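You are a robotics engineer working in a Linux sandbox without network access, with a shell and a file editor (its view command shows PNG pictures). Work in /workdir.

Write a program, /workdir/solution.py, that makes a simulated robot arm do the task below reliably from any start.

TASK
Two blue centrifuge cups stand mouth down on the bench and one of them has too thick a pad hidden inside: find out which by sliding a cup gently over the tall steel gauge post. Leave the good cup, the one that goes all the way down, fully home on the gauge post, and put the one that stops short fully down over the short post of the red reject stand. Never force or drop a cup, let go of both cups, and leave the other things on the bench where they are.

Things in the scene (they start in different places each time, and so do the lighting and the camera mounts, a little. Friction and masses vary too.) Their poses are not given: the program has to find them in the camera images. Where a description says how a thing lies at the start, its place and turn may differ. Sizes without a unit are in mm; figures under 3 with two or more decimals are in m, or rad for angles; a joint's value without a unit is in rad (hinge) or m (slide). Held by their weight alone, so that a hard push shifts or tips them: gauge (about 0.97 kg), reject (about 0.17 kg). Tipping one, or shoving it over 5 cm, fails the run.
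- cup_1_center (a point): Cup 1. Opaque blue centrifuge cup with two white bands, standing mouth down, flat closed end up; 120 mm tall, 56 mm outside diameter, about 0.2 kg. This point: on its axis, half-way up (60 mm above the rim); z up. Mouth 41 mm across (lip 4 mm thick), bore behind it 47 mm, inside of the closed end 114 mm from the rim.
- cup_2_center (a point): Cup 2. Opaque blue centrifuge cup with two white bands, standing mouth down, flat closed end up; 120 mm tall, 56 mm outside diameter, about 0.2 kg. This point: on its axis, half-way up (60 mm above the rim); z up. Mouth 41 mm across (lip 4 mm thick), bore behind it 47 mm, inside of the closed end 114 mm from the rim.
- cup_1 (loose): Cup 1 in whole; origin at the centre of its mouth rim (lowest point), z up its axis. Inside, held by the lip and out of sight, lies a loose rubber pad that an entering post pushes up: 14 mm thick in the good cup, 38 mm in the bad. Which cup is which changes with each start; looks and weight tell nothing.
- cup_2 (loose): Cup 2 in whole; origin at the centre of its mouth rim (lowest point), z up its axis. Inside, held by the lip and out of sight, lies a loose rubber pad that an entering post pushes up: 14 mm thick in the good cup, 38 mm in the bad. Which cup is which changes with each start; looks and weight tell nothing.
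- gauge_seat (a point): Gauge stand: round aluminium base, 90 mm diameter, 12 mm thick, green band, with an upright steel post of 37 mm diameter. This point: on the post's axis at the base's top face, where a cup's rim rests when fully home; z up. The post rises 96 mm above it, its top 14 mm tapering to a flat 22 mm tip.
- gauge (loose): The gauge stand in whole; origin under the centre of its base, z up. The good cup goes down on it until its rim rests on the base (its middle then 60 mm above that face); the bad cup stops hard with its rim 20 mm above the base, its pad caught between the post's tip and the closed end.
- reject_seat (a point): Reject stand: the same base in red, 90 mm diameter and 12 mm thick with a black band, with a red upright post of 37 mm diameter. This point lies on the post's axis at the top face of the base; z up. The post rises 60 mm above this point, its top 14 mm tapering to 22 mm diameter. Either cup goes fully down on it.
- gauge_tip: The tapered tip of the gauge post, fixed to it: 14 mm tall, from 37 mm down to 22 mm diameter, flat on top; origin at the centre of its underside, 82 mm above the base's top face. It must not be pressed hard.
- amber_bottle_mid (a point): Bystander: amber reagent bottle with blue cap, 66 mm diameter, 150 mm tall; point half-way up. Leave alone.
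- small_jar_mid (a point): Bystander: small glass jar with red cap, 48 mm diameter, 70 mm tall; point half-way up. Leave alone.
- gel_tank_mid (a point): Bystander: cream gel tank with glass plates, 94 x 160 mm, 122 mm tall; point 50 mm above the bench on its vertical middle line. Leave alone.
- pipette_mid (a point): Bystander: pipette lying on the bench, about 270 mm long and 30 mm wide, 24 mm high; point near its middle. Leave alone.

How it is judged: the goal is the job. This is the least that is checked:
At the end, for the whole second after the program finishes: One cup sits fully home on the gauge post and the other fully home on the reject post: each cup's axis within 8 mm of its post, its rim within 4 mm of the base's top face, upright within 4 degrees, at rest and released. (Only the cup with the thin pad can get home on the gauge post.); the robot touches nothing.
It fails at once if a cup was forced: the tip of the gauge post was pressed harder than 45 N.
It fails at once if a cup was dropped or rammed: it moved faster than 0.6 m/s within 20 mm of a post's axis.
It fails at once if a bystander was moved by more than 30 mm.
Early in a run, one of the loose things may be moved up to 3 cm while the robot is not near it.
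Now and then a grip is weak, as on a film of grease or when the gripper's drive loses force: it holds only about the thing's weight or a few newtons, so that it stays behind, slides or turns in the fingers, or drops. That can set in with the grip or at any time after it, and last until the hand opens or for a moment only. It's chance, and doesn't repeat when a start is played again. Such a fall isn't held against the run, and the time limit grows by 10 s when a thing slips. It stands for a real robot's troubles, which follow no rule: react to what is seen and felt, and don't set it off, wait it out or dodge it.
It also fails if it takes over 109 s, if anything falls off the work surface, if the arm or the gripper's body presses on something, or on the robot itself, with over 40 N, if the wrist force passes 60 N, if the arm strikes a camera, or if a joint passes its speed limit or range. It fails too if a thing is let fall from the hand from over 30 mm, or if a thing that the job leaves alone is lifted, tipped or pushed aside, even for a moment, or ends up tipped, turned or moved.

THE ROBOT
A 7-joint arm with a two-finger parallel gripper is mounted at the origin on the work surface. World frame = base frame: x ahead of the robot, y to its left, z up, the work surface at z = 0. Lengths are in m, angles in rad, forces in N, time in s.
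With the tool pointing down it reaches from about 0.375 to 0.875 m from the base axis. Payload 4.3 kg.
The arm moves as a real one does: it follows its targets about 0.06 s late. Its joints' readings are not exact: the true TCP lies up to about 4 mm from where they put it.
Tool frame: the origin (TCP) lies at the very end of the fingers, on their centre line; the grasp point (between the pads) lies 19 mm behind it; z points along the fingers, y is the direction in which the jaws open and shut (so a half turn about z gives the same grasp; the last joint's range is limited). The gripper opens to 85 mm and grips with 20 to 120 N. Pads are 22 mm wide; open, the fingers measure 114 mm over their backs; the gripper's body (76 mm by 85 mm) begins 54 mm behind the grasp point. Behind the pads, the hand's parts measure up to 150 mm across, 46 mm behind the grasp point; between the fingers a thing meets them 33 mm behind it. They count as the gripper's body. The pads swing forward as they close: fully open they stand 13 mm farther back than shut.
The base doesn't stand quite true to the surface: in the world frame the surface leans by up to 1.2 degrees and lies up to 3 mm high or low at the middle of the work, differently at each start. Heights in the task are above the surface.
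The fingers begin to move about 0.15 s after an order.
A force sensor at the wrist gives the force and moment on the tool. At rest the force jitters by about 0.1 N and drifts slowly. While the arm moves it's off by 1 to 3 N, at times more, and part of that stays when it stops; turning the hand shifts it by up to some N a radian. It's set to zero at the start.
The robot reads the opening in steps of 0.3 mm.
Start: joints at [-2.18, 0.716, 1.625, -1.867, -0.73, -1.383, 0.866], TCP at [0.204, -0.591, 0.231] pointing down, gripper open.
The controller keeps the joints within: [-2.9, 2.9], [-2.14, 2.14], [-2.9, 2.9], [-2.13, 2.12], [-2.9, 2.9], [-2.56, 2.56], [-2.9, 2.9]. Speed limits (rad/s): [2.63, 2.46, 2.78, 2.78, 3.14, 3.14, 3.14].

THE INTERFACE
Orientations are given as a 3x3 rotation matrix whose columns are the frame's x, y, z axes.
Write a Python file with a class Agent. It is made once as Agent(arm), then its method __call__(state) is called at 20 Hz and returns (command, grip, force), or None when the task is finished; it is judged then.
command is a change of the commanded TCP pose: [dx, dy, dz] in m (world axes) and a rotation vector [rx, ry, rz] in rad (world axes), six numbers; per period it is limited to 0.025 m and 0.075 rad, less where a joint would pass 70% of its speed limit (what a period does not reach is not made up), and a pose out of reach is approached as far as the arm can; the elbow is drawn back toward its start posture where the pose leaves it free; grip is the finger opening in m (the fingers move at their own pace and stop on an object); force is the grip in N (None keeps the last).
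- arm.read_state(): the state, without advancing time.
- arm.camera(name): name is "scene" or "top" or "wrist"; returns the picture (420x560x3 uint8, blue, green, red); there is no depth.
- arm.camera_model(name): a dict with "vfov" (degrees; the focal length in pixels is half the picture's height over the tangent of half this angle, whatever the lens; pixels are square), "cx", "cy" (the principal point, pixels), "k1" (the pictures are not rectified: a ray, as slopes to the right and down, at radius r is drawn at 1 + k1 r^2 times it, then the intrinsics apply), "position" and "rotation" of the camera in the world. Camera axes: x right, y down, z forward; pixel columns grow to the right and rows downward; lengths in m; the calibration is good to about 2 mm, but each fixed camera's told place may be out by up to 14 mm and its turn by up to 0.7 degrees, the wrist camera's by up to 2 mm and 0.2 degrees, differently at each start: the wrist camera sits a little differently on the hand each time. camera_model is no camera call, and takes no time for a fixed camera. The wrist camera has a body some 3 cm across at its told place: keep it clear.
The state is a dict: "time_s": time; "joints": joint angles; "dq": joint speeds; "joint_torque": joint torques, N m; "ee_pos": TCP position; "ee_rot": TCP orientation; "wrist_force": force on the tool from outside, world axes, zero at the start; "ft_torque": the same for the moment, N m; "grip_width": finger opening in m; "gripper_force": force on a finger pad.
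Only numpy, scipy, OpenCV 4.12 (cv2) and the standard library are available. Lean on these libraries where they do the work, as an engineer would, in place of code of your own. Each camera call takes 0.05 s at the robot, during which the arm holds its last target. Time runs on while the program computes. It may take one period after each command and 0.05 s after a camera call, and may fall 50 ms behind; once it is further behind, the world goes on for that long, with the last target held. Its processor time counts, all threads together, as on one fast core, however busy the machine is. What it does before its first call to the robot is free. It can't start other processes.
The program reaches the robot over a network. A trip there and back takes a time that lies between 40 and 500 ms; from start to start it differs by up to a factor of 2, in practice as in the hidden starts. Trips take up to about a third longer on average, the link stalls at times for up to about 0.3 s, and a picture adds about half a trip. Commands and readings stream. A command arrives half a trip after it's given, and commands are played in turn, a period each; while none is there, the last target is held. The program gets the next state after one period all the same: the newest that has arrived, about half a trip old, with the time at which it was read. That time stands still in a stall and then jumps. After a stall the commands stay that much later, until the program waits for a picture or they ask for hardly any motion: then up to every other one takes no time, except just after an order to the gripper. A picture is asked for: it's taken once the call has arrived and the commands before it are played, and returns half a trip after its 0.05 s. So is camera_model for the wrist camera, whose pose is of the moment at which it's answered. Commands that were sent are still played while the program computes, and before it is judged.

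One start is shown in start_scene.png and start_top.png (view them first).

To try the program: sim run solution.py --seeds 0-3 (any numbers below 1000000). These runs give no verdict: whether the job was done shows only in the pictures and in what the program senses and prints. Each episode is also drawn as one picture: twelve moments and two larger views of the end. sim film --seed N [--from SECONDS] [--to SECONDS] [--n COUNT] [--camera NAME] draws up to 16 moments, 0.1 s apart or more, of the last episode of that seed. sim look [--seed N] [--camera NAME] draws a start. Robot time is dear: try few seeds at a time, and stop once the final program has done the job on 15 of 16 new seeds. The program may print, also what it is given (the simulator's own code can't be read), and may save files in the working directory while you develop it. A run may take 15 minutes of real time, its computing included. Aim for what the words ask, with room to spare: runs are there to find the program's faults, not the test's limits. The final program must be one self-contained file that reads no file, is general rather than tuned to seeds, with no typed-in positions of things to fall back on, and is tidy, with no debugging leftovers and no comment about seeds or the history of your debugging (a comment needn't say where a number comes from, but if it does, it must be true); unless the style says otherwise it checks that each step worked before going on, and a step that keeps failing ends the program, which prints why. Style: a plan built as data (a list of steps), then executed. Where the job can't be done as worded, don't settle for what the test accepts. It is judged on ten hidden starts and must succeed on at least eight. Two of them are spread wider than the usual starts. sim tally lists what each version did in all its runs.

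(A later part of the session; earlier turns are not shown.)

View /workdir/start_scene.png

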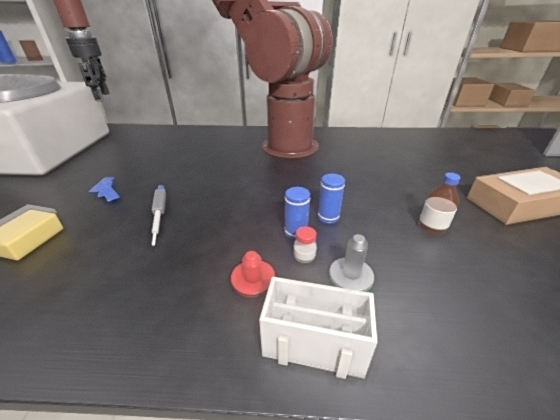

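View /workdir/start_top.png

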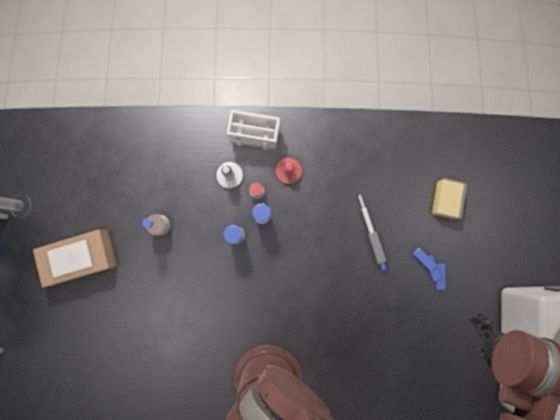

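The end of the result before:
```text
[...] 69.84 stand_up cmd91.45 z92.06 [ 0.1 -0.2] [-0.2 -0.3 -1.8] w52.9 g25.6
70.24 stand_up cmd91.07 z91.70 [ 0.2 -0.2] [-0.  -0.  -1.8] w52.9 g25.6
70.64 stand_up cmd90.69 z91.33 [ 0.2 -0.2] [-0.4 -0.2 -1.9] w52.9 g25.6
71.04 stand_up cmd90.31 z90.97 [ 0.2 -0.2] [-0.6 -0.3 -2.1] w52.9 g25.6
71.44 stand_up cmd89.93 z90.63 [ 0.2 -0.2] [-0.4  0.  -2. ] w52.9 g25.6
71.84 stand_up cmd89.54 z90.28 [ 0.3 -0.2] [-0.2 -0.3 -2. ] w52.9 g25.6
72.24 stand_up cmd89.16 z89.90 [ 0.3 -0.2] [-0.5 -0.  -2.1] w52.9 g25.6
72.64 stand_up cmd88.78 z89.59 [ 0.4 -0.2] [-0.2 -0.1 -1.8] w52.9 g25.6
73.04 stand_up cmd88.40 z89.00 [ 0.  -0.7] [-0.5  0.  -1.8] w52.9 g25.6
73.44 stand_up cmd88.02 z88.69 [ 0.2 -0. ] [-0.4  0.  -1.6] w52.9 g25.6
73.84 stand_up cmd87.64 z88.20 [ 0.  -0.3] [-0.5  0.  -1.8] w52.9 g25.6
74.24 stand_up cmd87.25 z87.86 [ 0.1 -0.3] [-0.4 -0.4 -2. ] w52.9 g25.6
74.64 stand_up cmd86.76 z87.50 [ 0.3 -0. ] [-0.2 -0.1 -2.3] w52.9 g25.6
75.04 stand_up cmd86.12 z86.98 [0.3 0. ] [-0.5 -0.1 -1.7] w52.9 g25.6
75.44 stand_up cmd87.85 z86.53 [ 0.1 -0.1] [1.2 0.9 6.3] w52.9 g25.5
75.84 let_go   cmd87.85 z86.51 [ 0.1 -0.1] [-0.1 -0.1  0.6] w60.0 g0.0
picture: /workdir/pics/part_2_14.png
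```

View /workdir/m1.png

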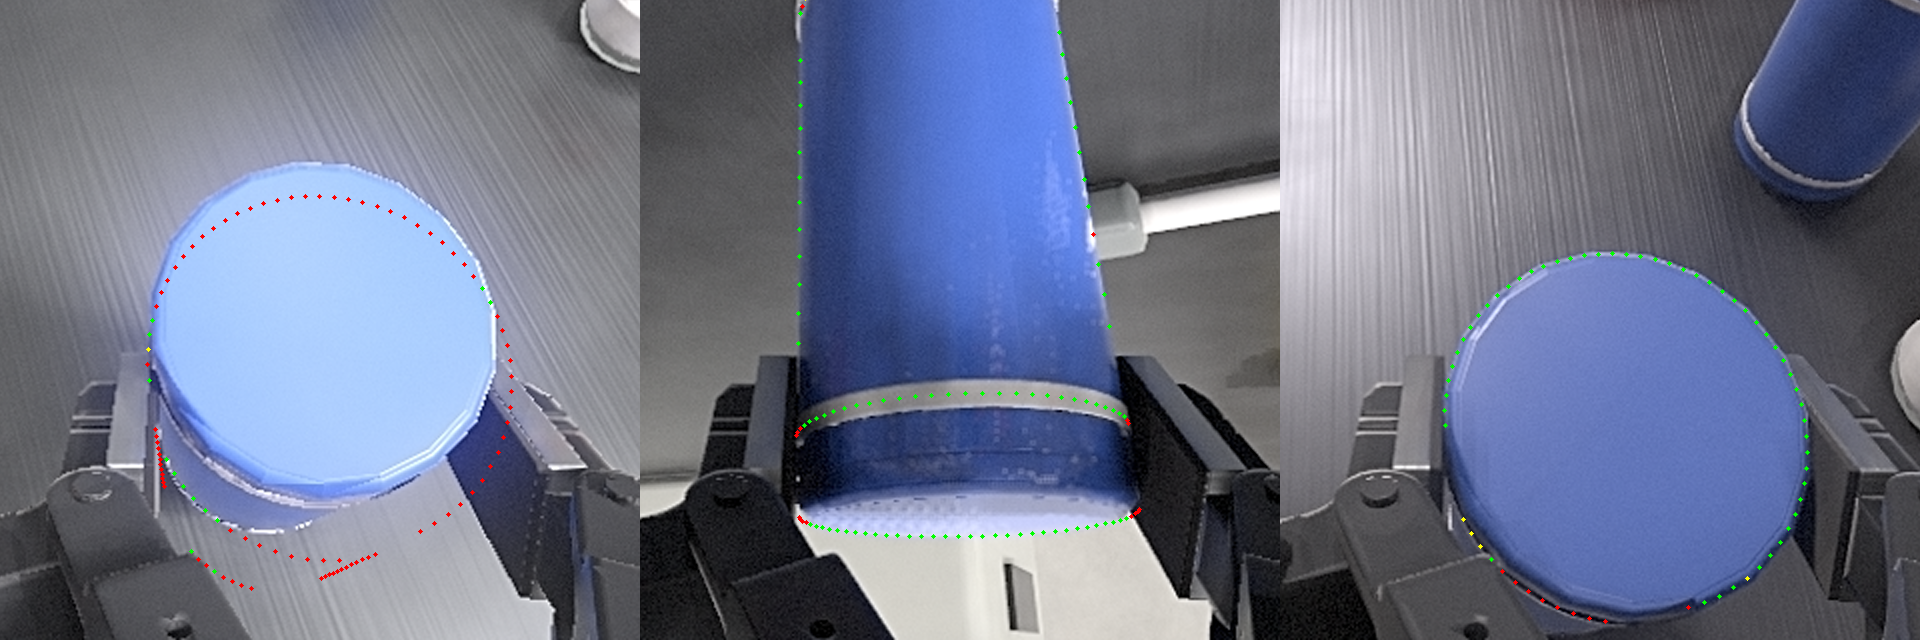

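```bash
cd /workdir && sed -n 1,520p solution.py
```

```bash
cd /workdir && sed -n 520,1040p solution.py
```

```bash
cd /workdir && sim tally; ls . dev pics | head -150
```

```text
"""Sort two centrifuge cups by trying them on a gauge post.

The top camera gives the rough layout. The wrist camera then measures each cup
and stand by fitting its known shape to the picture. A cup is lowered quickly
while it is clear of anything that could stop it, and creeps, watching the
wrist force, through the few millimetres where it may touch down.

make_plan() lists the steps that are left; Job.run() executes them, and plans
afresh when a step fails or finds out something new. Units: m, rad, N, s.
"""
from collections import Counter
from copy import copy
from dataclasses import dataclass
from typing import Callable, NamedTuple, Optional

import cv2
import numpy as np
from scipy.spatial.transform import Rotation

UP = np.array([0.0, 0.0, 1.0])
BLUE, RED, PALE, BRIGHT = range(4)  # the colour measures that a View holds
BLUE_LEVEL = 18

# The things on the bench
CUP_RADIUS, CUP_HEIGHT = 0.028, 0.120
CUP_END_RADIUS = 0.0277  # the closed end's edge is rounded
BAND_HEIGHTS, BAND_RADIUS, BAND_HALF_WIDTH = (0.015, 0.107), 0.0283, 0.002
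BASE_RADIUS, BASE_HEIGHT = 0.0451, 0.012  # a bright base looks slightly wider than it is
POST_RADIUS, TIP_RADIUS = 0.0185, 0.011
GAUGE_POST, REJECT_POST = 0.096, 0.060
BAD_STOP = 0.020  # the bad cup's rim stops this far above the gauge's base
BOX_BYSTANDERS = (((0.080, 0.047), 0.122), ((0.135, 0.011), 0.024))  # gel tank, pipette: half size, height
CAPPED_BYSTANDERS = (  # bottle, jar: the cap's colour and radius, height, radius
    (BLUE, 0.016, 0.150, 0.033), (RED, 0.022, 0.070, 0.024))

# The arm
PERIOD = 0.05
REACH = (0.375, 0.85)
SHOULDER, WRIST_TO_TCP = np.array([0, 0, 0.365]), 0.373
ELBOW_RANGE, ELBOW_SPEED = 0.61, 0.07  # the elbow swings fast as the wrist comes closer to the shoulder than this
TURN_RATE, TILT_RATE = 1.1, 0.65
FREE_SPEED, CARRY_SPEED, LIFT_SPEED = 0.45, 0.20, 0.12
SLIDE_SPEED, APPROACH_SPEED = 0.07, 0.03
ARM_STIFFNESS = 13000.0  # N m/rad about the shoulder, measured by pressing a cup down
REACTION_TIME = 0.15  # on top of the network's round trip

# The hand
OPEN, SHUT, GRIP_FORCE = 0.080, 0.040, 25.0
GRIP_DEPTH = 0.038  # of the TCP below an upright cup's closed end
PINCH = np.array([0, 0, -0.012])  # where a lying cup's axis passes between the pads
HELD_WIDTH = (0.051, 0.060)
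GRIP_JUMP = (0.0008, 7.0)  # in opening, in force
HAND_SPHERES = np.array([  # x, y, z, radius in the tool frame: fingers, knuckles, body, camera
    [0, 0.044, -0.020, 0.012], [0, 0.048, -0.042, 0.018], [0, 0.054, -0.065, 0.021],
    [0, -0.044, -0.020, 0.012], [0, -0.048, -0.042, 0.018], [0, -0.054, -0.065, 0.021],
    [0, 0, -0.105, 0.048], [0, 0, -0.160, 0.050], [0, 0, -0.230, 0.060], [0.079, -0.026, -0.142, 0.020]])

# The job
HOVER_HEIGHT, SEARCH_HEIGHT = 0.195, 0.370  # of the TCP, for a close and for a wide look
CARRY_HEIGHT = 0.170  # of a carried cup's lowest point
STAND_VIEW_OFFSET = 0.076  # holding back this far, a carried cup neither hides the stand nor overhangs it
GAUGE_DOUBT, REJECT_DOUBT, FELT_DOUBT = 0.0028, 0.0020, 0.0015  # how far out a seat's height may be: seen, touched
LAYING_DOUBT, STANDING_DOUBT = 0.0016, 0.0032  # the same for the bench, when a fallen cup is set down on it
TOUCH_FORCE, PRESS_FORCE, BUMP_FORCE = 2.0, 16.0, 8.0
HEIGHT_TOLERANCE = 0.006
MAX_TRIES = 3


class StepFailed(Exception):
    """A step did not achieve what it should."""


class GripShifted(StepFailed):
    """The fingers' opening or force has jumped, so the cup may no longer sit where it was seen."""


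# ---------------------------------------------------------------- geometry

def unit(vectors):
    return vectors / np.linalg.norm(vectors, axis=-1, keepdims=True)


def circle(count):
    angles = np.linspace(0, 2 * np.pi, count, endpoint=False)
    return np.c_[np.cos(angles), np.sin(angles), np.zeros(count)]


def heading(yaw):
    return np.array([np.cos(yaw), np.sin(yaw), 0.0])


def yaw_along(line, least):
    """The heading along a line, one way or the other, that is within half a turn above `least`."""
    return least + (np.arctan2(line[1], line[0]) - least) % np.pi


def swing(start, end):
    """The smallest rotation that takes one direction to another."""
    return Rotation.align_vectors([end], [start])[0]


@dataclass
class Axis:
    """The pose of a round thing: the middle of a cup's rim or of a stand's seat, and its 'up'."""
    origin: np.ndarray
    direction: np.ndarray

    def at(self, height):
        return self.origin + height * self.direction

    def slid(self, height):
        return Axis(self.at(height), self.direction)

    def height_of(self, point):
        return (point - self.origin) @ self.direction

    def distance_to(self, point):
        return np.linalg.norm(point - self.at(self.height_of(point)))

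    def angle_to(self, direction):
        return np.arccos(np.clip(self.direction @ direction, -1, 1))

    def frame(self):
        """Three unit vectors as rows, the last along the axis."""
        first = unit(np.cross(self.direction, UP if abs(self.direction[2]) < 0.7 else heading(0)))
        return np.array([first, np.cross(self.direction, first), self.direction])

    def from_frame(self, position, rotation):
        return Axis(position + rotation @ self.origin, rotation @ self.direction)

    def into_frame(self, position, rotation):
        return Axis((self.origin - position) @ rotation, self.direction @ rotation)


TOP_GRIP = Axis(np.array([0, 0, CUP_HEIGHT - GRIP_DEPTH]), -UP)  # a cup held by its closed end, in the tool frame


# A tool pose is [x, y, z, yaw, tilt about x, tilt about y]; untilted, the tool points down.

def upright_pose(point, height, yaw):
    return np.array([point[0], point[1], height, yaw, 0.0, 0.0])


def tool_rotation(pose):
    down = np.column_stack([heading(pose[3]), heading(pose[3] - np.pi / 2), -UP])
    return Rotation.from_rotvec([pose[4], pose[5], 0]).as_matrix() @ down


def tool_pose(position, rotation, near_yaw):
    tilt = swing(UP, -rotation[:, 2])
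    x, y, _ = tilt.inv().apply(rotation[:, 0])
    yaw = near_yaw + np.angle(complex(x, y) * np.exp(-1j * near_yaw))
    return np.r_[position, yaw, tilt.as_rotvec()[:2]]


def aligned_pose(in_hand, axis, yaw):
    """The tool pose that brings a cup, held as `in_hand` in the tool frame, to the pose `axis`."""
    rotation = tool_rotation(upright_pose(axis.origin, 0, yaw))
    rotation = swing(rotation @ in_hand.direction, axis.direction).as_matrix() @ rotation
    return tool_pose(axis.origin - rotation @ in_hand.origin, rotation, yaw)


def wrist_position(poses):
    return poses[..., :3] + WRIST_TO_TCP * Rotation.from_rotvec(poses[..., [4, 5, 5]] * [1, 1, 0]).apply(UP)


def shifted(pose, offset):
    return np.r_[pose[:3] + offset, pose[3:]]


def raised(pose, height):
    """The same pose, at least this high."""
    return np.r_[pose[:2], max(pose[2], height), pose[3:]]


# ------------------------------------------------------------------ vision

class View:
    """A picture, as four colour measures, with the camera that took it."""

    def __init__(self, image, model):
        b, g, r = cv2.split(image.astype(np.float32))
        self.colours = cv2.merge([b - np.maximum(g, r), r - np.maximum(g, b), np.minimum(np.minimum(b, g), r), r])
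        self.size = np.array(image.shape[1::-1])
        self.position, self.rotation = np.array(model["position"]), np.array(model["rotation"])
        self.focal = image.shape[0] / 2 / np.tan(np.radians(model["vfov"]) / 2)
        self.centre, self.k1 = np.array([model["cx"], model["cy"]]), model["k1"]

    def project(self, points):
        local = (points - self.position) @ self.rotation
        slopes = local[..., :2] / np.maximum(local[..., 2:], 1e-3)
        return self.centre + self.focal * slopes * (1 + self.k1 * (slopes ** 2).sum(-1, keepdims=True))

    def sample(self, pixels):
        return cv2.remap(self.colours, pixels.astype(np.float32), None, cv2.INTER_LINEAR,
                         borderMode=cv2.BORDER_REPLICATE)


class Plane:
    """A view redrawn on a level grid, in which to search for shapes of known size."""
    BORDER = 0.15

    def __init__(self, view, height, centre, half_size, cell):
        self.cell, self.border = cell, int(self.BORDER / cell)
        counts = (np.broadcast_to(half_size, 2) / cell).astype(int) + self.border
        x, y = np.meshgrid(*(c + cell * np.arange(-n, n + 1) for c, n in zip(centre, counts)), indexing="ij")
        grid = np.dstack([x, y, np.full_like(x, height)])
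        self.colours = cv2.GaussianBlur(view.sample(view.project(grid)), (0, 0), 0.7)
        self.points = self._shifted(grid, np.zeros(2))

    def _shifted(self, image, offset):
        i, j = self.border + np.round(offset[:2] / self.cell).astype(int)
        return image[i:i + image.shape[0] - 2 * self.border, j:j + image.shape[1] - 2 * self.border]

    def outline_score(self, colour, points, normals):
        """For each place: how evenly the colour drops across this outline, from inside to outside."""
        image = np.ascontiguousarray(self.colours[..., colour])
        gaps = 1.7 * self.cell * normals
        drops = (self._shifted(image, p - gap) - self._shifted(image, p + gap) for p, gap in zip(points, gaps))
        return sum(np.sqrt(np.maximum(drop, 0)) for drop in drops) / len(points)

    def discs(self, colour, radius, count=1):
        """The centres of the most convincing discs, best first."""
        score = self.outline_score(colour, radius * circle(16), circle(16))
        centres = []
        for _ in range(count):
            i, j = np.unravel_index(score.argmax(), score.shape)
            centres.append(self.points[i, j].copy())
            cv2.circle(score, (int(j), int(i)), int(0.04 / self.cell), 0, -1)
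        return centres

    def rectangle(self, colour, half_size):
        """Points round the most convincing rectangle."""
        counts = np.tile(np.round(np.array(half_size[::-1]) / 0.012).astype(int), 2)
        normals = np.repeat(circle(4), counts, axis=0)
        spread = np.concatenate([(2 * np.arange(n) + 1) / n - 1 for n in counts])[:, None] * np.cross(UP, normals)
        points = (normals + spread) * np.r_[half_size, 0]
        options = []
        for angle in np.radians(np.arange(0, 180, 5)):
            turn = Rotation.from_rotvec(angle * UP)
            score = self.outline_score(colour, turn.apply(points), turn.apply(normals))
            options.append((score.max(), self.points.reshape(-1, 3)[score.argmax()] + turn.apply(points)))
        return max(options, key=lambda option: option[0])[1]

    def blue_patches(self):
        """The middles of the blue patches that are large enough to be a cup."""
        mask = (self._shifted(self.colours[..., BLUE], np.zeros(2)) > BLUE_LEVEL).astype(np.uint8)
        count, labels = cv2.connectedComponents(cv2.morphologyEx(mask, cv2.MORPH_CLOSE, np.ones((5, 5))))
        patches = (self.points[labels == label] for label in range(1, count))
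        return [patch.mean(axis=0) for patch in patches if len(patch) * self.cell ** 2 > 2 * CUP_RADIUS ** 2]


def silhouette(view, pose, margin=0.0):
    """The pixels that a cup, grown by a margin, covers."""
    ring = (CUP_RADIUS + margin) * circle(24) @ pose.frame()
    pixels = view.project(np.vstack([pose.at(-margin) + ring, pose.at(CUP_HEIGHT + margin) + ring]))
    hull = cv2.convexHull(np.round(np.clip(pixels, -5000, 5000)).astype(np.int32))
    return cv2.fillConvexPoly(np.zeros(view.size[::-1], np.uint8), hull, 1) > 0


def cup_overlap(view, pose):
    """How well the blue of the picture fills a cup's silhouette and stays out of its surroundings (0..1)."""
    inside = silhouette(view, pose)
    blue = (view.colours[..., BLUE] > BLUE_LEVEL) & silhouette(view, pose, 0.014)
    return (blue & inside).sum() / max(1, (blue | inside).sum())


def cup_sightings(view, near, other):
    """Rough poses of a cup near a point, upright, leaning or lying, likeliest first. The other cup is left out."""
    view = copy(view)
    view.colours = view.colours * ~silhouette(view, other, 0.004)[..., None]
    end = Plane(view, CUP_HEIGHT, near, 0.2, 0.003).discs(BLUE, CUP_RADIUS)[0]
    leans = [UP] + [unit(UP + slope * side) for slope in (0.25, 0.5, 0.8) for side in circle(12)]
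    poses = [Axis(end, direction).slid(-CUP_HEIGHT) for direction in leans]
    for middle in Plane(view, CUP_RADIUS, near, 0.3, 0.003).blue_patches():
        poses += [Axis(middle, direction).slid(-CUP_HEIGHT / 2) for direction in circle(36)[:18]]
    return sorted(poses, key=lambda pose: -cup_overlap(view, pose))


def is_mouth(view, end):
    """Whether the end face of a cup at this pose is its mouth. The closed end is evenly shaded; the mouth is not."""
    offsets = np.vstack([radius * circle(32) for radius in np.linspace(0.006, 0.022, 6)])
    shades = view.sample(view.project(end.origin + offsets @ end.frame())[None])[0, :, PALE]
    trend = np.c_[offsets[:, :2], np.ones(len(offsets))]
    unevenness = np.abs(shades - trend @ np.linalg.lstsq(trend, shades, rcond=None)[0]).mean()
    return unevenness / shades.mean() > 0.11


def marks(points, tangents, across, colour, stripe=False):
    """Model points to look for: edges, where the colour drops along `across`, or stripes of that half-width."""
    count = len(points)
    return np.c_[points, np.broadcast_to(tangents, (count, 3)), np.broadcast_to(across, (count, 3)),
                 np.full(count, colour), np.full(count, stripe)]


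def cup_marks(eye):
    """The silhouette and the white bands of a cup as seen from `eye`, in the cup's frame."""
    radial = circle(72)
    along = np.cross(UP, radial)
    facing = radial @ eye - CUP_RADIUS
    parts = []
    for radius, height, outward in ((CUP_END_RADIUS, CUP_HEIGHT, 1), (CUP_RADIUS, 0.0, -1)):
        end_seen = outward * (eye[2] - height) > 0
        seen = facing < 0 if end_seen else facing > 0.3 * abs(eye[2] - height)
        parts.append(marks(radius * radial[seen] + height * UP, along[seen],
                           radial[seen] if end_seen else outward * UP, BLUE))
    for height in BAND_HEIGHTS:
        seen = facing > 0.06 * abs(eye[2] - height)
        across = BAND_HALF_WIDTH * np.sign(height - eye[2]) * UP + (BAND_RADIUS - CUP_RADIUS) * radial[seen]
        parts.append(marks(BAND_RADIUS * radial[seen] + height * UP, along[seen], across, PALE, stripe=True))
    distance = np.hypot(*eye[:2])
    if distance > 1.5 * CUP_RADIUS:
        for sign in (-1, 1):
            side = heading(np.arctan2(eye[1], eye[0]) + sign * np.arccos(CUP_RADIUS / distance))
            parts.append(marks(CUP_RADIUS * side + np.outer(np.linspace(0.025, 0.09, 12), UP), UP, side, BLUE))
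    return np.vstack(parts)


def find_marks(view, pixels, normals, colours, half_widths, reach):
    """Search `reach` pixels along each normal; return the offsets of the marks and which were found."""
    fine, flank = 4, 6  # samples per pixel; samples averaged on either side of a mark
    half = np.round(half_widths * fine).astype(int)[:, None]
    extent = reach * fine + half.max() + flank + 1
    lines = pixels[:, None] + ((np.arange(-extent, extent) + 0.5) / fine)[:, None] * normals[:, None]
    sideways = (normals[:, ::-1] * [1, -1])[:, None]
    samples = sum(view.sample(lines + k * sideways) for k in (-1.5, 0, 1.5)) / 3
    total = np.cumsum(samples[np.arange(len(pixels)), :, colours], axis=1)
    centres = np.arange(-reach * fine, reach * fine + 1)

    def mean(start, end):
        low, high = (np.take_along_axis(total, extent - 1 + centres + k, axis=1) for k in (start, end))
        return (high - low) / np.maximum(end - start, 1)

    before, middle, after = mean(-half - flank, -half), mean(-half, half), mean(half, half + flank)
    stripe = np.minimum(middle - (before + after) / 2, 2 * (middle - np.maximum(before, after)))
    contrast = np.where(half > 0, stripe, before - after)
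    best = contrast.argmax(axis=1)
    in_picture = ((pixels > 3) & (pixels < view.size - 4)).all(axis=1)
    return centres[best] / fine, in_picture & (contrast.max(axis=1) > 6) & (best > 0) & (best < len(centres) - 1)


def fit(view, model, guess, lean=0.02):
    """Refine a pose so that the model's marks fall on the picture's. Returns it and the share that match."""
    pose = guess
    prior = np.diag([1 / 0.03] * 3 + [1 / lean] * 2)
    for reach in (10, 5, 3, 2):
        frame = pose.frame()
        table = model(frame @ (view.position - pose.origin))
        arms, tangents, across = (table[:, k:k + 3] @ frame for k in (0, 3, 6))
        points = pose.origin + arms
        pixels = view.project(points)
        motions = (tangents, across, *np.eye(3), np.cross(frame[0], arms), np.cross(frame[1], arms))
        flows = np.array([(view.project(points + 1e-4 * motion) - pixels) / 1e-4 for motion in motions])
        normals = unit(flows[0] + 1e-9)[:, ::-1] * [1, -1]
        widths = (flows[1] * normals).sum(axis=1)
        normals[widths < 0] *= -1
        half_widths = table[:, 10] * np.clip(abs(widths), 0.75, 10)
        offsets, found = find_marks(view, pixels, normals, table[:, 9].astype(int), half_widths, reach)
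        jacobian = (flows[2:] * normals).sum(axis=2).T
        pull = prior @ np.r_[0, 0, 0, frame[:2] @ np.cross(pose.direction, guess.direction)]
        change = np.zeros(5)
        for scale in np.maximum(reach / np.array([1, 2, 3, 4, 4]), 0.7):
            weights = found / (1 + ((offsets - jacobian @ change) / scale) ** 2)
            change = np.linalg.lstsq(np.vstack([jacobian * weights[:, None], prior]),
                                     np.r_[offsets * weights, pull], rcond=None)[0]
        pose = Axis(pose.origin + change[:3], Rotation.from_rotvec(change[3:] @ frame[:2]).apply(pose.direction))
    matched = found & (abs(offsets - jacobian @ change) < 1.3)
    return pose, np.average(matched, weights=1 + 2 * table[:, 10])  # stripes stand up to glare better than edges


def best_cup_fit(view, guesses, enough, lean=0.02):
    """Fit a cup from each guess in turn until one matches well enough; otherwise return the best."""
    best = None, -1.0
    for guess in guesses:
        best = max(best, fit(view, cup_marks, guess, lean), key=lambda result: result[1])
        if best[1] >= enough:
            break
    return best


# ------------------------------------------------------------------ motion

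def timed_leg(start, end, speed):
    """Poses along one straight leg, and the time each takes."""
    poses = np.linspace(start, end, 21)
    steps = np.diff(poses, axis=0)
    reach = np.linalg.norm(wrist_position(poses) - SHOULDER, axis=1)
    times = np.max([np.linalg.norm(steps[:, :3], axis=1) / speed,
                    abs(steps[:, 3]) / TURN_RATE,
                    np.linalg.norm(steps[:, 4:], axis=1) / TILT_RATE,
                    -np.diff(reach) * (reach[1:] < ELBOW_RANGE) / ELBOW_SPEED], axis=0)
    return poses[1:], times + 1e-6


def arc(start, end, speed):
    """Legs that curve round the robot's base instead of cutting in toward it."""
    poses = np.linspace(start, end, 9)
    a, b = complex(*start[:2]), complex(*end[:2])
    places = np.linspace(abs(a), abs(b), 9) * np.exp(1j * (np.angle(a) + np.linspace(0, np.angle(b / a), 9)))
    poses[:, :2] = np.c_[places.real, places.imag]
    return [(pose, speed) for pose in poses[1:]]


def trajectory(start, legs):
    """One pose a period through the (pose, speed) legs, with starts, stops and corners smoothed."""
    poses, times = [start[None]], [[0.0]]
    for end, speed in legs:
        leg_poses, leg_times = timed_leg(poses[-1][-1], end, speed)
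        poses.append(leg_poses)
        times.append(leg_times)
    poses, times = np.vstack(poses), np.cumsum(np.concatenate(times))
    window = np.hanning(11)[1:-1]
    pad = (len(window) - 1) * PERIOD
    ticks = np.arange(PERIOD - pad, times[-1] + pad + PERIOD, PERIOD)
    return np.transpose([np.convolve(np.interp(ticks, times, values), window / window.sum(), "valid")
                         for values in poses.T])


class Robot:
    """The arm, hand and cameras. Motions are generators that yield one command a period."""

    def __init__(self, arm, state):
        self.arm, self.state = arm, state
        self.target = tool_pose(*self.tool, 0.0)
        self.opening = OPEN
        self.holding = False
        self.minding_grip = False
        self.grip_as_seen = self.grip  # at the last wrist picture
        self.unloaded = self.lifting_force  # at the last stop in free air
        self.round_trips = []
        self.wrist_model = arm.camera_model("wrist")
        position, rotation = self.tool
        self.camera_position = (self.wrist_model["position"] - position) @ rotation
        self.camera_rotation = rotation.T @ self.wrist_model["rotation"]

    @property
    def tool(self):
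        return np.array(self.state["ee_pos"]), np.array(self.state["ee_rot"])

    @property
    def lifting_force(self):
        return self.state["wrist_force"][2]

    @property
    def grip(self):
        return np.array([self.state["grip_width"], self.state["gripper_force"]])

    def command(self, pose):
        turn = Rotation.from_matrix(tool_rotation(pose) @ tool_rotation(self.target).T).as_rotvec()
        change, self.target = np.r_[pose[:3] - self.target[:3], turn], pose
        yield change, self.opening, GRIP_FORCE
        if self.holding and self.state["grip_width"] < HELD_WIDTH[0]:
            self.holding = False
            raise StepFailed("the cup slipped out of the fingers")
        if self.minding_grip and (abs(self.grip - self.grip_as_seen) > GRIP_JUMP).any():
            raise GripShifted("the grip shifted")

    def wait_until(self, condition, timeout):
        for _ in range(round(timeout / PERIOD)):
            yield from self.command(self.target)
            if condition():
                return True
        return False

    def move(self, *legs):
        for pose in trajectory(self.target, legs):
            yield from self.command(pose)

    def descend(self, *legs):
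        """Move, but back off and fail if the hand or its cup runs into something."""
        for pose in trajectory(self.target, legs):
            yield from self.command(pose)
            if self.lifting_force - self.unloaded > BUMP_FORCE:
                yield from self.command(raised(self.target, min(self.tool[0][2] + 0.002, self.target[2] + 0.02)))
                raise StepFailed("ran into something on the way down")

    def touch_down(self, expected, up, doubt):
        """Go down to a pose where a stop is expected, and a little past. Returns whether one was felt.

        A light push counts only if it is felt again at a second try.
        """
        yield from self.descend((shifted(expected, 2 * doubt * up), APPROACH_SPEED))
        for _ in range(2):
            push = yield from self._creep(expected, up, doubt)
            if push == 0 or push > 2 * TOUCH_FORCE:
                break
        return push > 0

    def _creep(self, expected, up, doubt):
        """Creep to two doubts below the expected stop, or ease off at a touch and return its peak force.

        Within one doubt of it, the speed lets no more than PRESS_FORCE build up before the arm can react.
        """
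        delay = np.median(self.round_trips) + REACTION_TIME
        speed = PRESS_FORCE * (expected[:2] @ expected[:2]) / ARM_STIFFNESS / delay
        height, poses = (self.target - expected)[:3] @ up, []
        while height > -2 * doubt:
            height -= PERIOD * speed * max(1, abs(height) / doubt) ** 2
            poses.append(shifted(expected, height * up))
        forces, stamp, in_flight = [self.lifting_force], None, round(delay / PERIOD)
        poses += poses[-1:] * in_flight
        while poses:
            fresh, stamp = self.state["time_s"] != stamp, self.state["time_s"]
            yield from self.command(poses.pop(0) if fresh else self.target)
            unloaded = np.median(forces)
            forces.append(self.lifting_force)
            if forces[-1] - unloaded > TOUCH_FORCE:
                eased = raised(self.target, self.tool[0][2] + 0.0012)
                for _ in range(in_flight):
                    yield from self.command(eased)
                    forces.append(self.lifting_force)
                return max(forces[-in_flight - 1:]) - unloaded
        return 0

    def settle(self):
        """Wait for the arm to arrive. If it stays well short, take where it is as the target."""
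        def miss():
            return np.linalg.norm(self.tool[0] - self.target[:3])

        yield from self.wait_until(lambda: miss() < 0.0012 and np.abs(self.state["dq"]).max() < 0.02, 1.3)
```

```text
        yield from self.wait_until(lambda: miss() < 0.0012 and np.abs(self.state["dq"]).max() < 0.02, 1.3)
        if miss() > 0.005 and np.abs(self.state["dq"]).max() < 0.02:
            self.target = tool_pose(*self.tool, self.target[3])

    def close_hand(self):
        self.opening = SHUT
        yield from self.wait_until(lambda: self.state["gripper_force"] > 0.6 * GRIP_FORCE
                                   and self.state["grip_width"] < HELD_WIDTH[1], 2.0)
        width, force = self.grip
        if not HELD_WIDTH[0] < width < HELD_WIDTH[1] or force < 0.6 * GRIP_FORCE:
            raise StepFailed(f"no firm grip on the cup ({width * 1000:.0f} mm, {force:.0f} N)")
        self.holding = True

    def open_hand(self):
        self.opening, self.holding = OPEN, False
        if not (yield from self.wait_until(lambda: self.state["grip_width"] > OPEN - 0.012, 2.5)):
            raise StepFailed("the hand did not open")

    def fixed_view(self, name):
        return View(self.arm.camera(name), self.arm.camera_model(name))

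    def wrist_view(self):
        asked, self.grip_as_seen = self.state["time_s"], self.grip
        image = self.arm.camera("wrist")
        self.state = self.arm.read_state()
        self.round_trips.append((self.state["time_s"] - asked - PERIOD) / 1.5)
        position, rotation = self.tool
        return View(image, dict(self.wrist_model, position=position + rotation @ self.camera_position,
                                rotation=rotation @ self.camera_rotation))

    def steady_view(self):
        """A wrist picture whose pose can be trusted, as the arm stood still while it was taken."""
        for _ in range(MAX_TRIES):
            yield from self.settle()
            before = self.tool[0]
            view = self.wrist_view()
            if np.linalg.norm(self.tool[0] - before) < 0.001:
                break
        self.unloaded = self.lifting_force
        return view


# --------------------------------------------------------------- the bench

@dataclass(eq=False)
class Stand:
    name: str
    post_height: float
    first_stop: float  # the highest a cup's rim can come to a stop above the seat
    disc_colour: int
    edge_colour: int
    doubt: float  # how far out the seat's height may be
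    seat: Optional[Axis] = None
    measured: bool = False  # by the wrist camera
    felt_height: Optional[float] = None  # of the seat

    def marks(self, _eye):
        """The edges of the base and of the post's flat tip as seen from above, in the seat's frame."""
        rings = ((BASE_RADIUS, 0.0, circle(72)), (TIP_RADIUS, self.post_height, circle(24)))
        return np.vstack([marks(radius * radial + height * UP, np.cross(UP, radial), radial, self.edge_colour)
                          for radius, height, radial in rings])


@dataclass(eq=False)
class Cup:
    name: str
    pose: Axis  # where it was last known to rest
    belongs_on: Optional[Stand] = None  # known once either cup has been gauged
    in_hand: Optional[Axis] = None  # its pose in the tool frame while it is held
    measured: bool = False  # by the wrist camera
    located: bool = False  # measured, and not touched since
    lost: bool = False
    has_fallen: bool = False
    home: bool = False

    @property
    def lying(self):
        return self.pose.direction[2] < 0.7


class Bench:
    """What is known of the things on the bench, and the room between them."""

    def __init__(self):
        self.gauge = Stand("gauge", GAUGE_POST, BAD_STOP, PALE, PALE, GAUGE_DOUBT)
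        self.reject = Stand("reject stand", REJECT_POST, 0.0, RED, BRIGHT, REJECT_DOUBT)
        self.stands = (self.gauge, self.reject)
        self.cups = []
        self.bystanders = []  # upright cylinders: x, y, height, radius
        self.surface = Axis(np.zeros(3), UP)  # a point on it and its normal

    def read_layout(self, view, hand):
        """Find everything roughly in the top camera's picture. The cup nearer the hand comes first."""
        def plane(height):
            return Plane(view, height, (0.6, 0.0), (0.33, 0.55), 0.003)

        ends = plane(CUP_HEIGHT).discs(BLUE, CUP_RADIUS, 5)
        cups = sorted((Axis(end, UP).slid(-CUP_HEIGHT) for end in ends), key=lambda pose: -cup_overlap(view, pose))[:2]
        if cup_overlap(view, cups[1]) < 0.55:
            raise StepFailed("the top camera does not show two cups")
        cups.sort(key=lambda pose: pose.distance_to(hand))
        self.cups = [Cup("first cup", cups[0]), Cup("second cup", cups[1])]
        for stand in self.stands:
            stand.seat = Axis(plane(BASE_HEIGHT).discs(stand.disc_colour, BASE_RADIUS)[0], UP)
        for half_size, height in BOX_BYSTANDERS:
            self.bystanders += [np.r_[point, 0.012] for point in plane(height).rectangle(PALE, half_size)]
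        for colour, cap_radius, height, radius in CAPPED_BYSTANDERS:
            caps = [cap for cap in plane(height).discs(colour, cap_radius, 5)
                    if all(pose.distance_to(cap) > 0.05 for pose in (*cups, self.reject.seat))]
            self.bystanders += [np.r_[cap, radius] for cap in caps[:1]]

    def correct_layout(self, thing, error):
        """Part of a thing's first close-up correction is the top camera's error, which the rest share."""
        if thing.measured:
            return
        thing.measured = True
        points = self.bystanders + [cup.pose.origin for cup in self.cups if not cup.measured]
        for point in points + [stand.seat.origin for stand in self.stands if not stand.measured]:
            point[:2] += error[:2] / 2

    def surface_at(self, point):
        origin, normal = self.surface.origin, self.surface.direction
        return Axis(point - UP * ((point - origin) @ normal) / normal[2], normal)

    def other(self, cup):
        return self.cups[1 - self.cups.index(cup)]

    def is_other_cup(self, pose, cup):
        middle = pose.at(CUP_HEIGHT / 2)
        own, other = (np.linalg.norm(each.pose.at(CUP_HEIGHT / 2) - middle) for each in (cup, self.other(cup)))
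        return other < min(0.045, own)

    def sort(self, cup, stand):
        """Record the gauge's verdict on one cup, which settles where both belong."""
        if cup.belongs_on not in (None, stand):
            raise StepFailed("the gauge contradicts its earlier verdict")
        cup.belongs_on, self.other(cup).belongs_on = stand, self.stands[1 - self.stands.index(stand)]

    def stand_under(self, cup):
        return next((stand for stand in self.stands if stand.seat.distance_to(cup.pose.origin) < 0.03), None)

    def note_resting_place(self, cup):
        """A cup at rest on a post shows whether it is good and home; on the bench, how the surface lies."""
        stand = self.stand_under(cup)
        if stand is None and not cup.has_fallen:
            self.surface = cup.pose
        elif stand is not None and stand.measured:
            down = stand.seat.height_of(cup.pose.origin) < BAD_STOP / 2
            if stand is self.gauge:
                self.sort(cup, self.gauge if down else self.reject)
            upright = cup.pose.angle_to(stand.seat.direction) < np.radians(4)
            cup.home = down and upright and cup.belongs_on is stand

    def obstacles(self, *ignored):
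        """Everything else, as upright cylinders: rows of x, y, height, radius."""
        rows = list(self.bystanders)
        for cup in self.cups:
            if cup not in ignored:
                rows += [np.r_[cup.pose.at(h) + CUP_RADIUS * UP, CUP_RADIUS]
                         for h in (CUP_RADIUS, CUP_HEIGHT - CUP_RADIUS)]
        for stand in self.stands:
            if stand not in ignored:
                rows += [np.r_[stand.seat.origin, BASE_RADIUS], np.r_[stand.seat.at(stand.post_height), POST_RADIUS]]
        return np.array(rows)


def clear_yaw(axis, start, obstacles, stand_off=0.0):
    """The turn of the hand over a cup at `axis` that clears the neighbours and is quick to reach.

    With a stand-off the hand first stops that far behind the cup's place, preferably over bare bench.
    """
    radial = np.arctan2(axis.origin[1], axis.origin[0])
    options = radial + np.radians(np.arange(-90, 91, 10))

    def merit(yaw):
        stop = axis.origin - stand_off * heading(yaw)
        room = hand_room(aligned_pose(TOP_GRIP, axis, yaw), obstacles)
        effort = 2 * abs(yaw - start[3]) + abs(yaw - radial) + 40 * np.linalg.norm(stop[:2] - start[:2])
        return min(room, 0.035) + 0.3 * min(bare_radius(stop, obstacles), 0.04) - 0.002 * effort

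    return max([np.clip(start[3], options[0], options[-1]), *options], key=merit)


def bare_radius(points, obstacles):
    """How far the bench is bare around each point."""
    distances = np.linalg.norm(points[..., None, :2] - obstacles[:, :2], axis=-1)
    return (distances - obstacles[:, 3]).min(axis=-1)


def hand_room(pose, obstacles):
    """The smallest gap between the open hand at this pose and any obstacle."""
    centres = pose[:3] + HAND_SPHERES[:, :3] @ tool_rotation(pose).T
    across = np.linalg.norm(centres[:, None, :2] - obstacles[:, :2], axis=-1) - obstacles[:, 3]
    above = centres[:, 2:] - obstacles[:, 2]
    return (np.hypot(np.maximum(across, 0), np.maximum(above, 0)) - HAND_SPHERES[:, 3:]).min()


def reachable_places(radii):
    """Points on the bench in front of the robot."""
    return np.array([radius * heading(angle) for radius in radii for angle in np.radians(np.arange(-36, 37, 3))])


def within_reach(point):
    """The nearest point over which the hand can move at ease."""
    radius = np.hypot(*point[:2])
    return point * np.clip(radius, 0.41, 0.76) / radius


def check_reach(pose):
    if not REACH[0] < np.hypot(*wrist_position(pose)[:2]) < REACH[1]:
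        raise StepFailed("the cup is out of reach")


def carry_route(start, end, obstacles):
    """Two legs between two poses that stay over bare bench where they can, in case the cup falls."""
    corners = np.vstack([(start[:3] + end[:3]) / 2, reachable_places(np.arange(0.42, 0.78, 0.03))])[:, :2]
    legs = np.array([np.linspace(start[:2], corners, 14), np.linspace(corners, end[:2], 14)])
    lengths = np.linalg.norm(legs[:, -1] - legs[:, 0], axis=-1)
    crowding = np.clip(1 - bare_radius(legs, obstacles) / 0.05, 0, 1)
    too_near_base = np.linalg.norm(legs, axis=-1) < 0.40
    best = (lengths * (1 + 8 * (crowding + too_near_base).mean(axis=1))).sum(axis=0).argmin()
    corner = start + (end - start) * lengths[0, best] / max(lengths[:, best].sum(), 1e-6)
    return (np.r_[corners[best], corner[2:]], CARRY_SPEED), (end, CARRY_SPEED)


def slanted_grip(lying, yaw):
    """A lying cup in the frame of a hand that leans 45 degrees over its closed end, gripping it there."""
    direction = unit(np.array([np.sign(lying.direction @ heading(yaw)), 0, -1]))
    return Axis(PINCH, direction).slid(0.018 - CUP_HEIGHT)


# ---------------------------------------------------------------- the plan

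class Step(NamedTuple):
    action: Callable
    things: tuple = ()

    def __str__(self):
        return f"{self.action.__name__}({', '.join(thing.name for thing in self.things)})"


REPLAN = "replan"  # returned by a step whose finding changes what is left to do


def steps_to_hold(cup):
    """The steps that get a cup, wherever it is, upright into the hand."""
    pick = [Job.locate, Job.grasp, Job.try_weight]
    right = [Job.locate_lying, Job.grasp_lying, Job.lay_in_the_clear, Job.grasp_slanted, Job.stand_up, Job.let_go]
    if cup.lost:
        actions = [Job.search] + pick
    elif cup.in_hand is None and cup.lying:
        actions = right + pick
    elif cup.in_hand is None:
        actions = pick[1:] if cup.located else pick
    elif cup.lying:
        slanted = cup.in_hand.angle_to(-UP) < np.radians(70)
        actions = right[right.index(Job.stand_up if slanted else Job.lay_in_the_clear):] + pick
    else:
        actions = []
    return [Step(action, (cup,)) for action in actions]


def make_plan(bench):
    """The steps that are left, assuming that a cup not yet gauged turns out good."""
    if not bench.cups:
        return [Step(Job.survey)]
    steps = []
    for cup, assumed in zip(bench.cups, bench.stands):
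        if cup.home:
            continue
        stand = cup.belongs_on or assumed
        steps += steps_to_hold(cup)
        steps += [Step(Job.lift, (cup,)), Step(Job.carry, (cup, stand)), Step(Job.slide_on, (cup, stand))]
        if stand is bench.gauge:
            steps.append(Step(Job.gauge_depth, (cup,)))
        steps += [Step(Job.seat, (cup, stand)), Step(Job.let_go, (cup,)), Step(Job.inspect, (cup, stand))]
    return steps


class Job:
    """Executes the plan. Each step checks its result, or raises StepFailed."""

    def __init__(self, robot):
        self.robot, self.bench = robot, Bench()

    def run(self):
        failures = Counter()
        plan = make_plan(self.bench)
        while plan:
            step = plan.pop(0)
            try:
                outcome = yield from step.action(self, *step.things)
            except StepFailed as reason:
                failures[step] += 1
                if failures[step] == MAX_TRIES:
                    print(f"Giving up: {step} failed {MAX_TRIES} times, last because {reason}.")
                    return
                print(f"At {self.robot.state['time_s']:.1f} s {step} failed: {reason}. Planning again.")
                self.forget_loose_cup()
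                outcome = REPLAN
            if outcome is REPLAN:
                plan = make_plan(self.bench)
        print("Done: the good cup is home on the gauge and the bad cup on the reject stand.")

    # The steps of the job

    def survey(self):
        yield from self.robot.command(self.robot.target)
        self.bench.read_layout(self.robot.fixed_view("top"), self.robot.target[:3])
        return REPLAN

    def locate(self, cup):
        """Measure an upright cup from above, and note if it sits on a post."""
        robot, bench = self.robot, self.bench
        for _ in range(MAX_TRIES):
            top, yaw = cup.pose.at(CUP_HEIGHT), self.work_yaw(cup)
            hover = upright_pose(cup.pose.origin + 0.01 * heading(yaw), HOVER_HEIGHT + max(0, top[2] - CUP_HEIGHT), yaw)
            view = yield from self.look_from(hover)
            ends = Plane(view, top[2], top, 0.07, 0.002).discs(BLUE, CUP_RADIUS, 2)
            guesses = [Axis(end, cup.pose.direction).slid(-CUP_HEIGHT) for end in ends]
            guesses += [stand.seat.slid(height) for stand in bench.stands for height in {0, stand.first_stop}
                        if stand.seat.distance_to(top) < 0.05]
            guesses = [guess for guess in guesses if not bench.is_other_cup(guess, cup)]
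            pose, match = best_cup_fit(view, guesses, 0.7, lean=0.2 if cup.has_fallen else 0.02)
            if match < 0.4:
                break
            bench.correct_layout(cup, pose.origin - cup.pose.origin)
            cup.pose, cup.located = pose, match > 0.55 and np.linalg.norm(pose.origin[:2] - hover[:2]) < 0.045
            if cup.located and cup.has_fallen and is_mouth(view, pose.slid(CUP_HEIGHT)):
                cup.located = False
                raise StepFailed("the cup stands mouth up")
            if cup.located:
                bench.note_resting_place(cup)
                return REPLAN
        cup.lost = True
        raise StepFailed("the cup is not standing where it was expected")

    def grasp(self, cup):
        """Grip a located cup by its closed end."""
        robot = self.robot
        cup.located = False
        down = aligned_pose(TOP_GRIP, cup.pose, self.work_yaw(cup))
        check_reach(down)
        above = shifted(down, (GRIP_DEPTH + 0.03) * cup.pose.direction)
        yield from robot.descend((above, LIFT_SPEED), (down, 0.09))
        yield from robot.close_hand()
        cup.in_hand = TOP_GRIP
        self.check_grip(cup, robot.wrist_view())

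    def try_weight(self, cup):
        """Lift the cup just clear, and put it back if it does not come along."""
        robot = self.robot
        start = robot.target
        yield from robot.move((shifted(start, 0.010 * UP), 0.05))
        slid = self.check_grip(cup, robot.wrist_view())
        if slid > 0.003:
            yield from robot.move((shifted(start, min(slid + 0.002, 0.010) * UP), APPROACH_SPEED))
            yield from robot.open_hand()
            raise StepFailed(f"the cup slid {slid * 1000:.0f} mm in the fingers")

    def lift(self, cup):
        """Raise the cup square to the bench, which also takes it off a post."""
        start = self.robot.target
        rise = (CARRY_HEIGHT - self.aimed(cup).origin[2]) * self.bench.surface.direction
        yield from self.robot.move((shifted(start, 0.06 * rise), 0.02), (shifted(start, rise), LIFT_SPEED))

    def carry(self, cup, stand):
        """Bring the cup next to a stand, and measure both in one picture."""
        robot, bench = self.robot, self.bench
        for enough in (0.8, 0.7, 0.6):  # a first look may be off centre; later ones have no better view to hope for
            yaw = clear_yaw(stand.seat, robot.target, bench.obstacles(cup, stand), STAND_VIEW_OFFSET)
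            beside = upright_pose(stand.seat.origin - STAND_VIEW_OFFSET * heading(yaw), robot.target[2], yaw)
            yield from robot.move(*carry_route(robot.target, beside, bench.obstacles(cup)))
            view = yield from robot.steady_view()
            self.check_grip(cup, view)
            centre = Plane(view, BASE_HEIGHT, stand.seat.origin, 0.07, 0.002).discs(stand.disc_colour, BASE_RADIUS)[0]
            seat, match = fit(view, stand.marks, Axis(centre, bench.surface.direction))
            if match < 0.3 or abs(seat.origin[2] - BASE_HEIGHT) > 0.025:
                break
            bench.correct_layout(stand, seat.origin - stand.seat.origin)
            stand.seat = seat
            if match > enough and seat.angle_to(UP) < np.radians(3):
                if stand.felt_height is not None:
                    seat.origin[2] = stand.felt_height
                return
        raise StepFailed(f"the {stand.name} is not to be seen where it was expected")

    def slide_on(self, cup, stand):
        """Put the cup's mouth over the post, stopping while a fallen cup would still be below the fingers."""
        robot = self.robot
        heights = (stand.seat.height_of(self.held(cup).origin), stand.post_height + 0.01,
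                   stand.first_stop + GRIP_DEPTH + 0.004)
        over, entry, partway = (aligned_pose(cup.in_hand, stand.seat.slid(h), robot.target[3]) for h in heights)
        yield from robot.move((over, LIFT_SPEED))
        yield from robot.descend((entry, LIFT_SPEED), (partway, SLIDE_SPEED))
        self.check_grip(cup, robot.wrist_view())
        if stand.seat.distance_to(self.held(cup).origin) > 0.008:
            raise StepFailed("the cup is not in line with the post")

    def gauge_depth(self, cup):
        """Feel for the bad cup's stop, then see how far down the cup itself has got."""
        gauge = self.bench.gauge
        touched = yield from self.lower_on_post(cup, gauge, BAD_STOP)
        slid = self.check_grip(cup, self.robot.wrist_view())
        rim = self.held(cup).origin
        height = gauge.seat.height_of(rim)
        if touched and abs(height - BAD_STOP) < HEIGHT_TOLERANCE:
            if slid > 0.0015:
                raise StepFailed("what felt like a stop may have been the cup sliding in the fingers")
            self.bench.sort(cup, self.bench.reject)
            gauge.felt_height, gauge.doubt = rim[2] - BAD_STOP, FELT_DOUBT
            return REPLAN
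        if height > BAD_STOP + HEIGHT_TOLERANCE:
            raise StepFailed(f"the cup is stuck {height * 1000:.0f} mm up the post")
        if slid < -0.0015 and height > BAD_STOP / 2:
            yield from self.robot.open_hand()
            raise StepFailed("the cup stayed behind while the fingers slid down it")

    def seat(self, cup, stand):
        """Lower the cup until its rim rests on the base."""
        touched = yield from self.lower_on_post(cup, stand, 0.0)
        height = stand.seat.height_of(self.held(cup).origin)
        if touched and abs(height) > HEIGHT_TOLERANCE:
            raise StepFailed(f"the cup stopped {height * 1000:.0f} mm above the seat")

    def let_go(self, cup):
        cup.pose, cup.in_hand = self.held(cup), None
        yield from self.robot.open_hand()

    def inspect(self, cup, stand):
        """Back away and see that the cup has stayed fully home."""
        yield from self.locate(cup)
        if not cup.home:
            raise StepFailed(f"the cup is not fully home on the {stand.name}")
        return REPLAN

    # The steps that recover a fallen cup

    def search(self, cup):
        """Take a wide look for a cup that is not where it was. If it fails, the scene camera picks the next place."""
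        robot, bench = self.robot, self.bench
        cup.has_fallen = True
        near, yaw = cup.pose.origin, robot.target[3]
        view = yield from self.look_from(upright_pose(within_reach(near + 0.05 * heading(yaw)), SEARCH_HEIGHT, yaw))
        fits = [fit(view, cup_marks, guess, lean=0.2) for guess in cup_sightings(view, near, bench.other(cup).pose)[:6]]
        pose, match = max(fits, key=lambda result: result[1] * cup_overlap(view, result[0]))
        if match > 0.5 and not bench.is_other_cup(pose, cup):
            cup.pose, cup.lost = pose, False
            return REPLAN
        cup.pose = cup_sightings(robot.fixed_view("scene"), near, bench.other(cup).pose)[0]
        raise StepFailed("the cup is not to be seen below the hand")

    def locate_lying(self, cup):
        """Measure a lying cup from beyond one end, and see whether that end is its mouth."""
        middle = cup.pose.at(CUP_HEIGHT / 2)
        yaw = yaw_along(cup.pose.direction, np.arctan2(middle[1], middle[0]) - np.radians(30))
        view = yield from self.look_from(upright_pose(within_reach(middle + 0.11 * heading(yaw)), HOVER_HEIGHT, yaw))
        guesses = [cup.pose] + cup_sightings(view, middle, self.bench.other(cup).pose)[:3]
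        pose, match = best_cup_fit(view, guesses, 0.7, lean=0.2)
        if match < 0.5 or abs(pose.direction[2]) > 0.4:
            cup.lost = True
            raise StepFailed("the cup is not lying where it was expected")
        ends = pose, Axis(pose.at(CUP_HEIGHT), -pose.direction)
        near, far = sorted(ends, key=lambda end: end.direction @ heading(yaw))
        pose = fit(view, cup_marks, near if is_mouth(view, near) else far, lean=0.2)[0]
        middle = pose.at(CUP_HEIGHT / 2)
        surface, ray = self.bench.surface_at(middle), middle - view.position
        if abs(pose.direction @ surface.direction) < 0.05:  # flat on the bench, which is the better guide to its height
            pose.origin -= ray * (surface.height_of(middle) - CUP_RADIUS) / (ray @ surface.direction)
        cup.pose = pose

    def grasp_lying(self, cup):
        """Grip a lying cup from above, wherever along it the hand has room."""
        robot, obstacles = self.robot, self.bench.obstacles(cup)
        yaw = yaw_along(cup.pose.direction, robot.target[3] - np.pi / 2)
        points = [cup.pose.at(CUP_HEIGHT / 2 + along) for along in (0, 0.015, -0.015, 0.03, -0.03, 0.045, -0.045)]
        down = max((upright_pose(point, point[2] + PINCH[2], yaw) for point in points),
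                   key=lambda pose: min(hand_room(pose, obstacles), 0.015))
        check_reach(down)
        if hand_room(down, obstacles) < 0:
            raise StepFailed("there is no room for the fingers beside the fallen cup")
        yield from robot.move((raised(down, HOVER_HEIGHT - 0.02), CARRY_SPEED))
        yield from robot.descend((shifted(down, 0.05 * UP), LIFT_SPEED), (down, SLIDE_SPEED))
        yield from robot.close_hand()
        cup.in_hand = cup.pose.into_frame(down[:3], tool_rotation(down))

    def lay_in_the_clear(self, cup):
        """Lay the cup across the arm's reach, at a spot with room for the hand to lean both ways."""
        robot, obstacles = self.robot, self.bench.obstacles(cup)

        def layout(spot):
            yaw = np.arctan2(spot[1], spot[0]) + np.pi / 2
            middle = self.bench.surface_at(spot).at(CUP_RADIUS)
            return Axis(middle, np.sign(cup.in_hand.direction[0]) * heading(yaw)).slid(-CUP_HEIGHT / 2), yaw

        def merit(spot):
            lying, yaw = layout(spot)
            grip = slanted_grip(lying, yaw)
            poses = [aligned_pose(grip, axis, yaw) for axis in (lying, Axis(spot, UP))]
            room = min(hand_room(pose, obstacles) for pose in (aligned_pose(cup.in_hand, lying, yaw), *poses))
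            bare = bare_radius(np.array([lying.origin, spot, lying.at(CUP_HEIGHT)]), obstacles).min() - CUP_RADIUS
            return min(room, bare, 0.04) - 0.02 * np.linalg.norm(spot - robot.target[:3])

        spot = max(reachable_places(np.arange(0.44, 0.70, 0.03)), key=merit)
        if merit(spot) < 0.005:
            raise StepFailed("there is no room on the bench to stand the cup up")
        lying, yaw = layout(spot)
        down = aligned_pose(cup.in_hand, lying, yaw)
        start, over = (raised(pose, CARRY_HEIGHT + 0.02) for pose in (robot.target, down))
        yield from robot.move((start, LIFT_SPEED), *carry_route(start, over, obstacles))
        yield from self.set_down(down, LAYING_DOUBT)
        yield from self.let_go(cup)

    def grasp_slanted(self, cup):
        """Grip the lying cup again, leaning over its closed end."""
        robot = self.robot
        grip = slanted_grip(cup.pose, robot.target[3])
        down = aligned_pose(grip, cup.pose, robot.target[3])
        yield from robot.move((shifted(down, -0.025 * tool_rotation(down)[:, 2]), LIFT_SPEED))
        yield from robot.descend((down, APPROACH_SPEED))
        yield from robot.close_hand()
```

```text
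versions 1-4: 5 runs
version 5, logged.py: 2 runs, on seeds 0-1; peak wrist force 32 N, highest fall 1 mm, largest shift of a thing to be left alone 389 mm
version 6, logged.py: 4 runs, on seeds 2-5; peak wrist force 36 N, highest fall 1 mm, largest shift of a thing to be left alone 392 mm
version 7, logged.py: 3 runs, on seeds 6-8; peak wrist force 15 N, highest fall 132 mm, largest shift of a thing to be left alone 229 mm
version 8, logged.py: 3 runs, on seeds 6-8; peak wrist force 2 N, highest fall 0 mm, largest shift of a thing to be left alone 0 mm
version 9, logged.py: 4 runs, on seeds 6-9; peak wrist force 61 N, highest fall 137 mm, largest shift of a thing to be left alone 370 mm
version 10, logged.py: 3 runs, on seeds 7,10-11; peak wrist force 15 N, highest fall 150 mm, largest shift of a thing to be left alone 214 mm
version 11, logged.py: 2 runs, on seeds 7,10; peak wrist force 31 N, highest fall 122 mm, largest shift of a thing to be left alone 398 mm
version 12, logged.py: 1 runs, on seeds 12; peak wrist force 27 N, highest fall 1 mm, largest shift of a thing to be left alone 387 mm
version 13, logged.py: 1 runs, on seeds 13; peak wrist force 19 N, highest fall 46 mm, largest shift of a thing to be left alone 348 mm
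version 14, logged.py: 1 runs, on seeds 3; peak wrist force 17 N, highest fall 14 mm, largest shift of a thing to be left alone 358 mm
version 15, logged.py: 1 runs, on seeds 14; peak wrist force 81 N, highest fall 27 mm, largest shift of a thing to be left alone 249 mm
version 16, logged.py: 1 runs, on seeds 15; peak wrist force 18 N, highest fall 125 mm, largest shift of a thing to be left alone 449 mm
The program as it stands hasn't run.
.:
dev
logged.py
m1.png
m2.png
pics
probe.py
solution.py
start_scene.png
start_top.png

dev:
data0.pkl
data1.pkl
data2.pkl
data3.pkl
ed.py
ends.pkl
go.sh
i1.py
i2.py
inj.py
kin.py
motion.py
ov.py
runs
t0.py
t1.py
t2.py
t3.py
t4.py
t5.py
t6.py
t7.py
t8.py
t9.py
top_0.png
top_1.png
top_10.png
top_11.png
top_12.png
top_13.png
top_14.png
top_15.png
top_16.png
top_17.png
top_18.png
top_19.png
top_2.png
top_20.png
top_21.png
top_22.png
top_23.png
top_24.png
top_25.png
top_26.png
top_27.png
top_28.png
top_29.png
top_3.png
top_4.png
top_5.png
top_6.png
top_7.png
top_8.png
top_9.png
tr.py
vis0.py
vis1.py
vision.py
wrap.py

pics:
film_11_2.png
film_11_3.png
film_11_4.png
film_11_5.png
film_14_6.png
film_14_7.png
film_14_8.png
film_17_6.png
film_17_7.png
film_17_8.png
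film_18_6.png
film_1_0.png
film_21_7.png
film_21_8.png
film_21_9.png
film_24_10.png
film_24_11.png
film_24_7.png
film_26_10.png
film_26_7.png
film_27_12.png
film_28_13.png
film_29_3.png
film_30_14.png
film_31_15.png
film_3_0.png
film_3_1.png
film_4_3.png
film_5_3.png
film_7_0.png
film_7_1.png
look_1.png
look_10.png
look_11.png
look_12.png
look_13.png
look_14.png
look_15.png
look_16.png
look_17.png
look_18.png
look_19.png
look_2.png
look_20.png
look_21.png
look_22.png
look_23.png
look_24.png
look_25.png
look_26.png
look_27.png
look_28.png
look_29.png
look_3.png
look_30.png
look_31.png
look_32.png
look_33.png
look_34.png
look_35.png
look_36.png
look_37.png
look_38.png
look_4.png
look_5.png
look_6.png
look_7.png
look_8.png
look_9.png
part_0_8.png
part_1_6.png
part_2_14.png
```

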